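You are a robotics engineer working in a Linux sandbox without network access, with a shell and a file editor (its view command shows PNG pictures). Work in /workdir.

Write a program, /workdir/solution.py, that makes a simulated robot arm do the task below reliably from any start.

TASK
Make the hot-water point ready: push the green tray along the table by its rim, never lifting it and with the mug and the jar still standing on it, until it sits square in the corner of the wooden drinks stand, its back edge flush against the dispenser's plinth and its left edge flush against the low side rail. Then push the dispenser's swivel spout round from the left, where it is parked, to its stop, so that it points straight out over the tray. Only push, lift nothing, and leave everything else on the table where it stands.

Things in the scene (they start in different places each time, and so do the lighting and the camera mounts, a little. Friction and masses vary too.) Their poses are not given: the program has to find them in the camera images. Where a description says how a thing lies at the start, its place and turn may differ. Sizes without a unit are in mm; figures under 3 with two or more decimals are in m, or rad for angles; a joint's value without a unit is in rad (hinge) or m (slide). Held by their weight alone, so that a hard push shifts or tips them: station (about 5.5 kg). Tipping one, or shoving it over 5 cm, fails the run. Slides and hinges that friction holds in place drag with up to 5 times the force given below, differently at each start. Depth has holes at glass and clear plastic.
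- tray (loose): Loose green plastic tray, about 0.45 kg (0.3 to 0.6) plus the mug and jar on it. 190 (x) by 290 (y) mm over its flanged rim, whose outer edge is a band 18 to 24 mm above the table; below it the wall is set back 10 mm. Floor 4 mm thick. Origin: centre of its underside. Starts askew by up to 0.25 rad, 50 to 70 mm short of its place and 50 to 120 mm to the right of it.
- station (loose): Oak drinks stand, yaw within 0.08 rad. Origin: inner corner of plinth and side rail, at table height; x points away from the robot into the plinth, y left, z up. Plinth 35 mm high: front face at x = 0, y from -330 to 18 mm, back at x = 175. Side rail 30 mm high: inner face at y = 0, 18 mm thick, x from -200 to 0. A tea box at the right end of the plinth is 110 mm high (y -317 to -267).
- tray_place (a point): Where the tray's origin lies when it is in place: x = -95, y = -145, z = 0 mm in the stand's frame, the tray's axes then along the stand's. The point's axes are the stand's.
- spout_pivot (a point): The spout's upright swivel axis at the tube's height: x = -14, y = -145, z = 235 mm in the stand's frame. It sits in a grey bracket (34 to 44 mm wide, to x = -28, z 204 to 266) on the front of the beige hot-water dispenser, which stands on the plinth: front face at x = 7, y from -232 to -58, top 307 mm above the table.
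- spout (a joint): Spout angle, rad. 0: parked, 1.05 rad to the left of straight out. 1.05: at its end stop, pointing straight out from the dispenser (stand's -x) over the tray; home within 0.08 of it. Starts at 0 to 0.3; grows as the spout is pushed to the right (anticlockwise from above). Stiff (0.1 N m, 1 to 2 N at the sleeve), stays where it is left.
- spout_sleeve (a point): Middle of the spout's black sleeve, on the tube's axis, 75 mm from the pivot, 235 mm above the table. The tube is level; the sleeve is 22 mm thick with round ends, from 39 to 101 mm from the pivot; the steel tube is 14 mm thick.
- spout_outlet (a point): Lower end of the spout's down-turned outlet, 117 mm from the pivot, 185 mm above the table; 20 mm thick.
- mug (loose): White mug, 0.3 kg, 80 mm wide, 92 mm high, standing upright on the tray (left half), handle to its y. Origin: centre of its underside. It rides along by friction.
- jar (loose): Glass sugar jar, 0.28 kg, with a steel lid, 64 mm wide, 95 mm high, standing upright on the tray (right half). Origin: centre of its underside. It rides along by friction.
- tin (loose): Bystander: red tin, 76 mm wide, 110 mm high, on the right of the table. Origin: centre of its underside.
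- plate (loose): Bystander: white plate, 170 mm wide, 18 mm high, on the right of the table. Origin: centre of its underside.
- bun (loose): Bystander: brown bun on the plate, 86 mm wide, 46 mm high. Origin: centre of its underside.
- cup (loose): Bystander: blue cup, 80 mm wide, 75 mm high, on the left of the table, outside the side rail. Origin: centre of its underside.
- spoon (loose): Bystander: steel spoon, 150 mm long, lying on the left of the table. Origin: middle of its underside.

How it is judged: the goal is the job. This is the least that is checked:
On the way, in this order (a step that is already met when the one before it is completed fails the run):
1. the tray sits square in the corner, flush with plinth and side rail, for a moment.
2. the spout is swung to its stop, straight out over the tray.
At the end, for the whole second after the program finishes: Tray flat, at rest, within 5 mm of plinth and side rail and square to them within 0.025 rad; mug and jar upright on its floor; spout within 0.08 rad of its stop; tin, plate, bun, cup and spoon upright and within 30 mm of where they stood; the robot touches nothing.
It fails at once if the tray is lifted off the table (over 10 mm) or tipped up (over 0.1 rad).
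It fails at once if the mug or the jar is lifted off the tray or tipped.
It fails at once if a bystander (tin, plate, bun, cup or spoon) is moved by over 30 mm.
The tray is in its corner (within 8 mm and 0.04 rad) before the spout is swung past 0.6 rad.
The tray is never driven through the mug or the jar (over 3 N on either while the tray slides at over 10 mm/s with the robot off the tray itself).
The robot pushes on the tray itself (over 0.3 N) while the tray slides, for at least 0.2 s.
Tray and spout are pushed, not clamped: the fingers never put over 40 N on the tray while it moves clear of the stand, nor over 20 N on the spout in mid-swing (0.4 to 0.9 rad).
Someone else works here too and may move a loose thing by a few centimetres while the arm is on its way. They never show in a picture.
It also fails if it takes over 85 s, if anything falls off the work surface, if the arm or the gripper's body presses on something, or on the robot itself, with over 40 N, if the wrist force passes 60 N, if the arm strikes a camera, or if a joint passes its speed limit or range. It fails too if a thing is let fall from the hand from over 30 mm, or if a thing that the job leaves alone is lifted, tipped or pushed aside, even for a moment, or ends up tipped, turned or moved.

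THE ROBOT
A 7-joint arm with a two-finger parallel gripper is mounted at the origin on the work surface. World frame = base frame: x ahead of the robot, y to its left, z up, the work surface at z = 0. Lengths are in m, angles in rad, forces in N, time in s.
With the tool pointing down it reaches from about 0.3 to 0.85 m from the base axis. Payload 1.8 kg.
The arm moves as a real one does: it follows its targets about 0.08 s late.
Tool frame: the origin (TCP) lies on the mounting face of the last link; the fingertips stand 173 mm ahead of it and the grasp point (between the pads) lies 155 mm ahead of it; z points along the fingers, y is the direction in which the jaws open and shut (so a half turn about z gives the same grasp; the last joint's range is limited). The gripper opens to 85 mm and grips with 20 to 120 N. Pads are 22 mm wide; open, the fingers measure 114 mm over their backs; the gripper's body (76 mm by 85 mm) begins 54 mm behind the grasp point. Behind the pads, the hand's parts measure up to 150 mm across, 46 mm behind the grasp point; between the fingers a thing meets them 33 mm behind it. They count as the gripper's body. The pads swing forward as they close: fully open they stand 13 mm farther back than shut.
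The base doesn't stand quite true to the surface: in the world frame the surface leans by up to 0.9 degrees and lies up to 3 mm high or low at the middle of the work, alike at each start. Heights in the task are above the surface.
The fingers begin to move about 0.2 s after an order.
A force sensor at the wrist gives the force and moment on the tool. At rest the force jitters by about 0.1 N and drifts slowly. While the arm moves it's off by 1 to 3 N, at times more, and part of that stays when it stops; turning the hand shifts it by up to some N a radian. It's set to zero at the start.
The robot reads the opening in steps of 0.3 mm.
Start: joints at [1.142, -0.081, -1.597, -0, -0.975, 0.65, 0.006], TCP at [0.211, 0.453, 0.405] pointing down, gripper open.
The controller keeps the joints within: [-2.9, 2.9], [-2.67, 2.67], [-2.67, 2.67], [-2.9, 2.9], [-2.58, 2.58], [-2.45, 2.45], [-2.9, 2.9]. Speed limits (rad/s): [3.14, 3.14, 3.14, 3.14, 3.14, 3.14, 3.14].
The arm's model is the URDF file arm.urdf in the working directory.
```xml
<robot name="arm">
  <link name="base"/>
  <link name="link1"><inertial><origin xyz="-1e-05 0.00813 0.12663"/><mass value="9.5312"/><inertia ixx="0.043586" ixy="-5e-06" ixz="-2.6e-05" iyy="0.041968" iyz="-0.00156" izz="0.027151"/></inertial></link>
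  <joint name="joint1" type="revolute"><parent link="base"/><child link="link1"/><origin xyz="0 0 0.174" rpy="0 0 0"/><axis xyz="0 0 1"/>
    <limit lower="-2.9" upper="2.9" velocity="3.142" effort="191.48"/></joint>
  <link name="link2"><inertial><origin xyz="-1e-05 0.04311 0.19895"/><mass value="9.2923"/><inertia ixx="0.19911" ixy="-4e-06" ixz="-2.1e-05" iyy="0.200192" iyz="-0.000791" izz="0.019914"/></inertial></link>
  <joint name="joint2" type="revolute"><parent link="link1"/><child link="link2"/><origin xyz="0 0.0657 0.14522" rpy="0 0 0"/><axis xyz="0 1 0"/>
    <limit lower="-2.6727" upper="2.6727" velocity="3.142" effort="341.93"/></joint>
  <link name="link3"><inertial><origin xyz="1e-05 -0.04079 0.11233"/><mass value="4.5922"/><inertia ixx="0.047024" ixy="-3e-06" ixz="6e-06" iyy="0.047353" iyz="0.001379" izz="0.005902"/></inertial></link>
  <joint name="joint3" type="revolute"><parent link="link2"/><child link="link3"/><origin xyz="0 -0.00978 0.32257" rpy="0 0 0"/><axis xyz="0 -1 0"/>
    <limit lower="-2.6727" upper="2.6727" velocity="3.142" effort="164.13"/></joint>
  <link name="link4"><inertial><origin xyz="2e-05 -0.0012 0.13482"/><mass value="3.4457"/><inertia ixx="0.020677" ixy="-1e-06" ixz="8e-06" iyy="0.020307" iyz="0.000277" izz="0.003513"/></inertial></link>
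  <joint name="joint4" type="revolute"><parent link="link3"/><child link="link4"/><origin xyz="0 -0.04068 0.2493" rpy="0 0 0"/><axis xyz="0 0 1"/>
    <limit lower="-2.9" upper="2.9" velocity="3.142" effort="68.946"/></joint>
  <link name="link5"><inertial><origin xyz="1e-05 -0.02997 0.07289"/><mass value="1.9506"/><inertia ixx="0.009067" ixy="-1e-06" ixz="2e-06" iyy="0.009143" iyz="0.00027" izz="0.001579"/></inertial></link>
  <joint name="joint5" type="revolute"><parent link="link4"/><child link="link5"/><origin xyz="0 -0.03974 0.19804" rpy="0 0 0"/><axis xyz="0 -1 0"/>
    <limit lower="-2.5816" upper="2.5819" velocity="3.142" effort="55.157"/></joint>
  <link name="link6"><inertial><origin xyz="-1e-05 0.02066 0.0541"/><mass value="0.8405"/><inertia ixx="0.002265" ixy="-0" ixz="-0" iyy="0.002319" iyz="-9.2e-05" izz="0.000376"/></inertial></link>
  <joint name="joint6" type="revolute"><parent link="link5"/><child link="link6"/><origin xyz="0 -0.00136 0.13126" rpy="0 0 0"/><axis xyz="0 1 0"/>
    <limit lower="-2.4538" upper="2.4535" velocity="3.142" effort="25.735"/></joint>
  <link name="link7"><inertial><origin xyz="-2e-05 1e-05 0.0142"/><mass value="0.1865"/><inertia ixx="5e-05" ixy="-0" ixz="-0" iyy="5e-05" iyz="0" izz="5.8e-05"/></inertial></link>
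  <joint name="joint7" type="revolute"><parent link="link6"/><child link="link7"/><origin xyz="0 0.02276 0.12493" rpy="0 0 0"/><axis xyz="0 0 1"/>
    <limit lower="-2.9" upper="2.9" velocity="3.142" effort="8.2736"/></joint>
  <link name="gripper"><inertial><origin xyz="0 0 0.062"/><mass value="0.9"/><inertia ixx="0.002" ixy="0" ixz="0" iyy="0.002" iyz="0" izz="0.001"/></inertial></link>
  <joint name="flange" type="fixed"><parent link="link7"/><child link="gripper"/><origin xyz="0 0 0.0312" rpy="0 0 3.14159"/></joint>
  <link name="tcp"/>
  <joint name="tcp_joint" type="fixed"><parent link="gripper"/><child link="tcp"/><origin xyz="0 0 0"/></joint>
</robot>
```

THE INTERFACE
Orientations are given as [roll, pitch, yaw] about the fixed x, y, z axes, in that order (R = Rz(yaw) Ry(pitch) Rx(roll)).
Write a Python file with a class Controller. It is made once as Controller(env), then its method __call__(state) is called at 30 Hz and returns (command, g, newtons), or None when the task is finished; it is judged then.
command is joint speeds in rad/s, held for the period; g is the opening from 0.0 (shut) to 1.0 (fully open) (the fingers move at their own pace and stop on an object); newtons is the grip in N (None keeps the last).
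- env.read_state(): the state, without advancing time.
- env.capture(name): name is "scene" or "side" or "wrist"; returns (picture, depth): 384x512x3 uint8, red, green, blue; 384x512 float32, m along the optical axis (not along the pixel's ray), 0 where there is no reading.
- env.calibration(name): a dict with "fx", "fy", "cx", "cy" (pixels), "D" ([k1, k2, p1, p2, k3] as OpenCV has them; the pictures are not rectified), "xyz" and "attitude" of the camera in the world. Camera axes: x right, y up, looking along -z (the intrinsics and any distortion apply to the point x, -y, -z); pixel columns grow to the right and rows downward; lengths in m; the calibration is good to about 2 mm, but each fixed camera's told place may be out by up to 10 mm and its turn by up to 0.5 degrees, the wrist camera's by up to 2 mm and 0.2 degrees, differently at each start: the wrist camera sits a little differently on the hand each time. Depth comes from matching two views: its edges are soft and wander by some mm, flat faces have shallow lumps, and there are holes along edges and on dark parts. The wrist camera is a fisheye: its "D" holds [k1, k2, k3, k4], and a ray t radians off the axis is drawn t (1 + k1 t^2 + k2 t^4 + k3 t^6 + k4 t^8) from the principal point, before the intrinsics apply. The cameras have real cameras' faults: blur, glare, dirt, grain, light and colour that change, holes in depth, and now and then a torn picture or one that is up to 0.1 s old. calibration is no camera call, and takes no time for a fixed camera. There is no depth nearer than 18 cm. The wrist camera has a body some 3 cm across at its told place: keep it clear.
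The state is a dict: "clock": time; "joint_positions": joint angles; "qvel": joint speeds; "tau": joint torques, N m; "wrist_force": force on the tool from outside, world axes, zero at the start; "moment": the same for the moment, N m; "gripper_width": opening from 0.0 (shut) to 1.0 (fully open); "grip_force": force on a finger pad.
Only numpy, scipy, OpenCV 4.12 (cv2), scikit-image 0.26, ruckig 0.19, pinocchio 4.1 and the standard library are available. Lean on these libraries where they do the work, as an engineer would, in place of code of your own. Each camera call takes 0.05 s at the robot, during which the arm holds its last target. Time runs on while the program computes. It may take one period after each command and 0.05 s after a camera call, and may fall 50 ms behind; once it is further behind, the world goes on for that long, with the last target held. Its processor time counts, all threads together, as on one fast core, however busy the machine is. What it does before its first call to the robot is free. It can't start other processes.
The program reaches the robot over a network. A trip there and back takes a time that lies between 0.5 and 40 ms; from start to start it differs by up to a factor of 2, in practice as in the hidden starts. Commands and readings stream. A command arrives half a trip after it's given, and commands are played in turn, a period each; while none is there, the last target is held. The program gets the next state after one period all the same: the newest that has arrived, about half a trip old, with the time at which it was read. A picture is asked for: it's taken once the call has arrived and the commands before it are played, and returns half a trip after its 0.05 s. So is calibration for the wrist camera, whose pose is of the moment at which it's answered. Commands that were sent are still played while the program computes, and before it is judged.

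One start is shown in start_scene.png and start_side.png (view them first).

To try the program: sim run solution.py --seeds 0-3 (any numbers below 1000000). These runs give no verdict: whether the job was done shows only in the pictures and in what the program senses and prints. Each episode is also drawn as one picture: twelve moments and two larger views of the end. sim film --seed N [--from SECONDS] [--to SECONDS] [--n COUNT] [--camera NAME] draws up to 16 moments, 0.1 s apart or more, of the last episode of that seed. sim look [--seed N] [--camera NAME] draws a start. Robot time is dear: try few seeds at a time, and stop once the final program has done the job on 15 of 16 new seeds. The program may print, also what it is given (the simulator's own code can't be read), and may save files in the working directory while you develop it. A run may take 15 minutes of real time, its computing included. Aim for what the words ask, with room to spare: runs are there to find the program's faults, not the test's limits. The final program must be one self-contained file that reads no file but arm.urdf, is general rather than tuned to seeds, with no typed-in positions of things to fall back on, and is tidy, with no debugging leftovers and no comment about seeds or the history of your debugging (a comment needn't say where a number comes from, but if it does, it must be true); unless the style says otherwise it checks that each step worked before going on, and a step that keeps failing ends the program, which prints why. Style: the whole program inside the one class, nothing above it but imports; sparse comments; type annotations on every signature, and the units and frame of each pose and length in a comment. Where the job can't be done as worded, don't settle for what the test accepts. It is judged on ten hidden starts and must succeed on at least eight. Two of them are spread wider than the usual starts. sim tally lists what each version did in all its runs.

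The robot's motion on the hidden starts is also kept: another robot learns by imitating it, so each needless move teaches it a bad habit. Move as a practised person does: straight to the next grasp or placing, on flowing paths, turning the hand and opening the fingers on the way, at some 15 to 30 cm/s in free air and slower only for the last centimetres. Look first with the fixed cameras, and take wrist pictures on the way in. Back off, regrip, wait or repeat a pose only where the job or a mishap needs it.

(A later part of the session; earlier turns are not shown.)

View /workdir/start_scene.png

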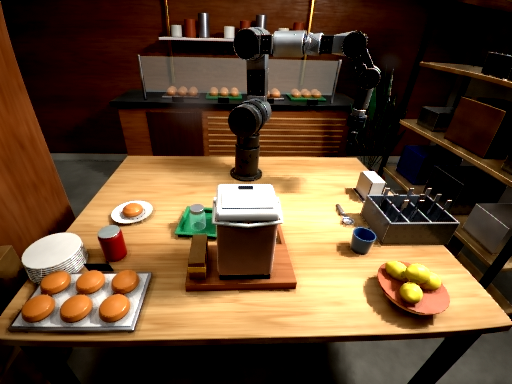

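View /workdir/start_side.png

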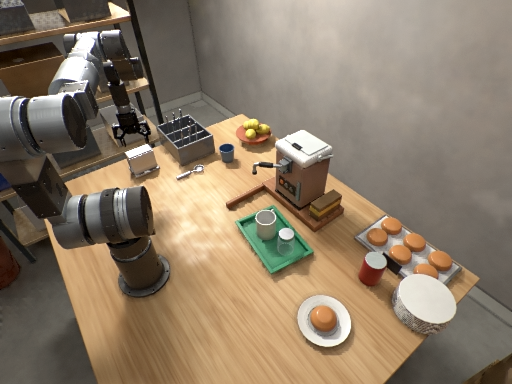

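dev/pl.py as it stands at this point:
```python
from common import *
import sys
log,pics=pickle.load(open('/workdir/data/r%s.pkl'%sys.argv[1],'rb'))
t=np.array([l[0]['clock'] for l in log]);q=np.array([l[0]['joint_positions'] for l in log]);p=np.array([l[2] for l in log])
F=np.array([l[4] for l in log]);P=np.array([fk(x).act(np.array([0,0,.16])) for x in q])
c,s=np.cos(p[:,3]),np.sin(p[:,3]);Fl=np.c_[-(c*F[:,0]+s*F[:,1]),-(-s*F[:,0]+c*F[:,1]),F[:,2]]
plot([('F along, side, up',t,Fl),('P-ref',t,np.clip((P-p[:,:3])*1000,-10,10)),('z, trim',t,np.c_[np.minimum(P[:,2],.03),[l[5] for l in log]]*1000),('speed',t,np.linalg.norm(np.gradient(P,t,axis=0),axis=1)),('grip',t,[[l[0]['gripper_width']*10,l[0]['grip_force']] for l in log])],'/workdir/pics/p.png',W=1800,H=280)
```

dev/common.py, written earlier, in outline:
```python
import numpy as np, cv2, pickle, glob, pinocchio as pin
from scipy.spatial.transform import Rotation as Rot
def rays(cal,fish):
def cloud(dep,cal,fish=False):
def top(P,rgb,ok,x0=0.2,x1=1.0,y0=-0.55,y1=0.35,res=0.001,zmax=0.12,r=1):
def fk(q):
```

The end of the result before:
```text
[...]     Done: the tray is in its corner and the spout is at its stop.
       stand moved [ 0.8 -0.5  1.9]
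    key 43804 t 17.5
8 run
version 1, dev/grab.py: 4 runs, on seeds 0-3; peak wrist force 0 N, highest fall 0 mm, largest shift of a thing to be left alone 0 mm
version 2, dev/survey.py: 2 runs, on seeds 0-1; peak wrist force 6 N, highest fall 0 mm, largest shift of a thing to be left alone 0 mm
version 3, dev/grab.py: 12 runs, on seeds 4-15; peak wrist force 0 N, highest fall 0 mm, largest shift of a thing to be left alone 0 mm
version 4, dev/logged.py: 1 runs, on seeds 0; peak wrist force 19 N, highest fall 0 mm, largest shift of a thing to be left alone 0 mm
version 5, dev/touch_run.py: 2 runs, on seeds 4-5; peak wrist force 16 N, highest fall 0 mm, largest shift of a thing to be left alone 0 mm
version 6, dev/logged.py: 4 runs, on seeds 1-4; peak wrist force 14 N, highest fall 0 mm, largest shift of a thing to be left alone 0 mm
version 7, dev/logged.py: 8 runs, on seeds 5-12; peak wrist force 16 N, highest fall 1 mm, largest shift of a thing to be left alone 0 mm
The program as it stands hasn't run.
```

```bash
cd /workdir/dev; python pl.py 26875; cat > v5.py <<'E'
from common import *
ims=[]
for f in sorted(glob.glob('../data/r*'))[:12]:
    log,pics=pickle.load(open(f,'rb'))
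    if pics[-1]['cam']!='side':continue
    a,b=pics[0]['pic'],pics[-1]['pic']
    ims.append(cv2.addWeighted(a,.5,b,.5,0)[100:370,120:460,::-1])
ims=(ims*2)[:12]
cv2.imwrite('../pics/u.png',np.vstack([np.hstack(ims[i:i+4]) for i in(0,4,8)]))
E
python v5.py; sim film --seed 6 --from 3.5 --to 17.4 --n 16 --camera side
```

View /workdir/pics/p.png

View /workdir/pics/u.png

```text
picture: /workdir/dev/pics/part_0_6.png
```

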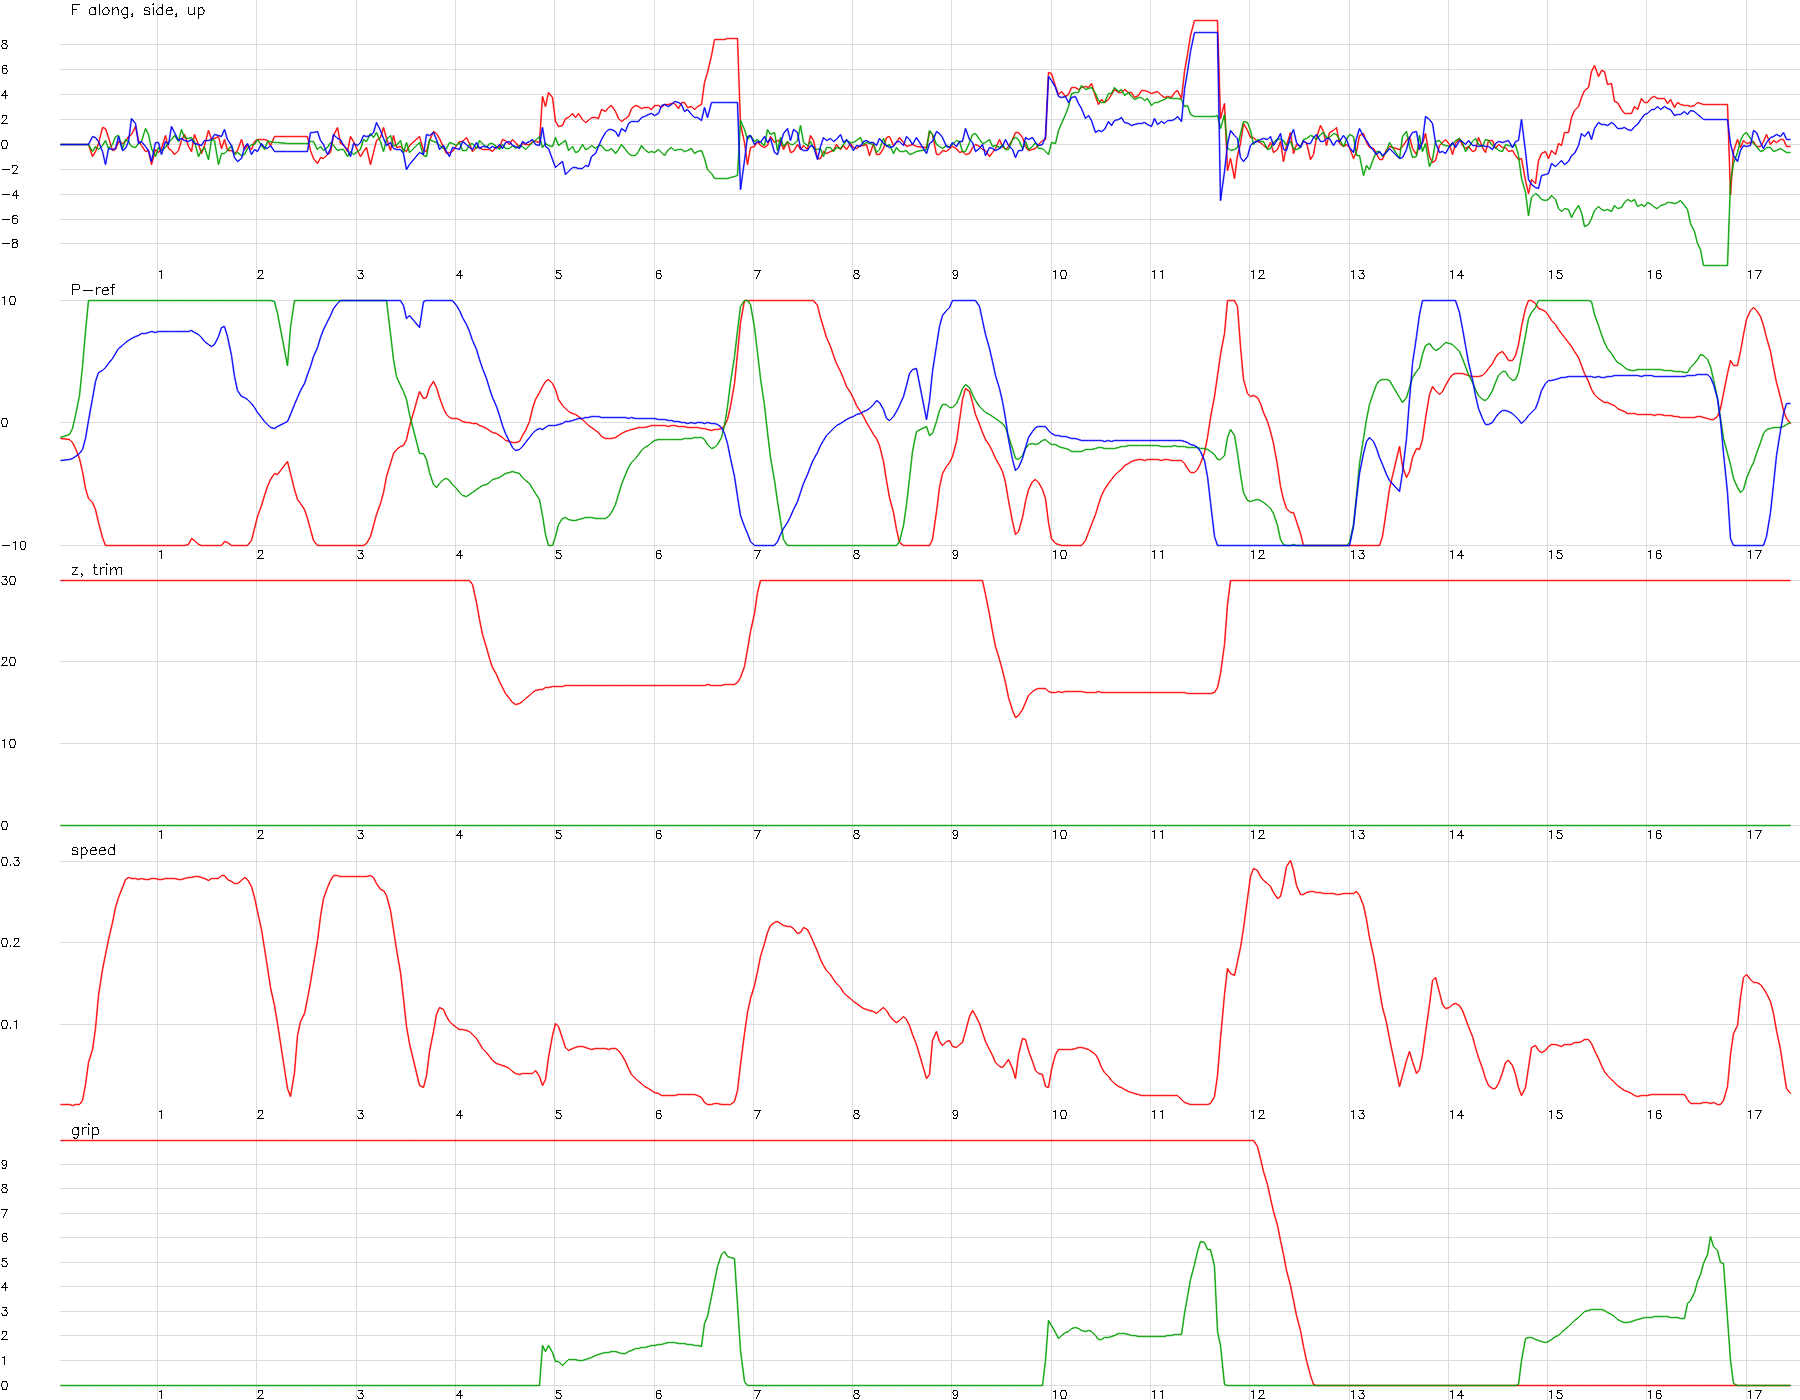

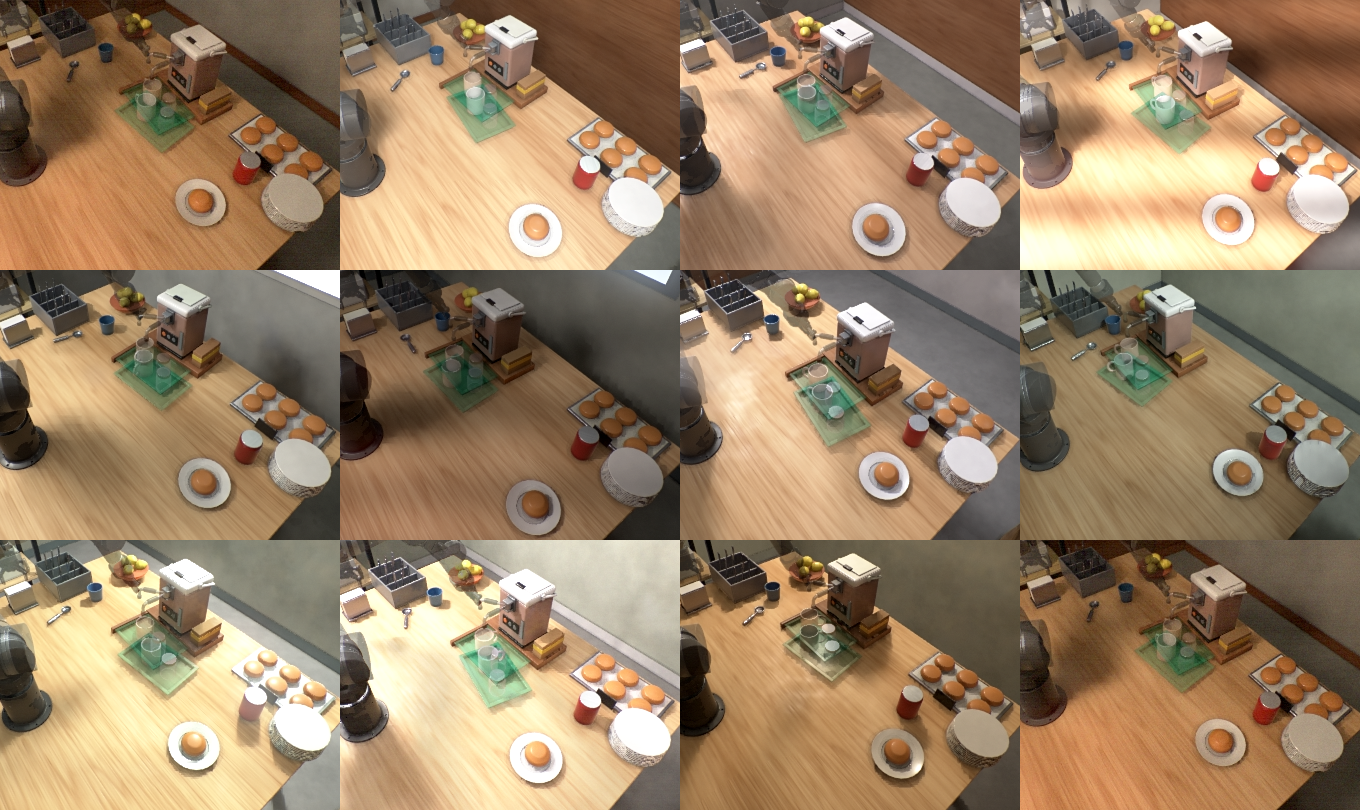

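View /workdir/dev/pics/part_0_6.png

```bash
cd /workdir/dev; cat > path.py <<'E'
from common import *
import sys
rows=[]
for k in sys.argv[1:]:
    log,pics=pickle.load(open('/workdir/data/r%s.pkl'%k,'rb'))
    P=np.array([fk(l[0]['joint_positions']).act(np.array([0,0,.16])) for l in log])
    im=np.full((650,1900,3),255,np.uint8)
    for i,p in enumerate(P):
        c=(0,0,255) if log[i][3] else (200,0,0)
        cv2.circle(im,(int((.47-p[1])*1100),int((.75-p[0])*1100)),2,c,-1)
        cv2.circle(im,(int(1000+(p[0]-.2)*1600),int(600-p[2]*1600)),2,c,-1)
    rows.append(im)
cv2.imwrite('/workdir/pics/t.png',np.vstack(rows))
E
python path.py 26875 17255
```

View /workdir/pics/t.png

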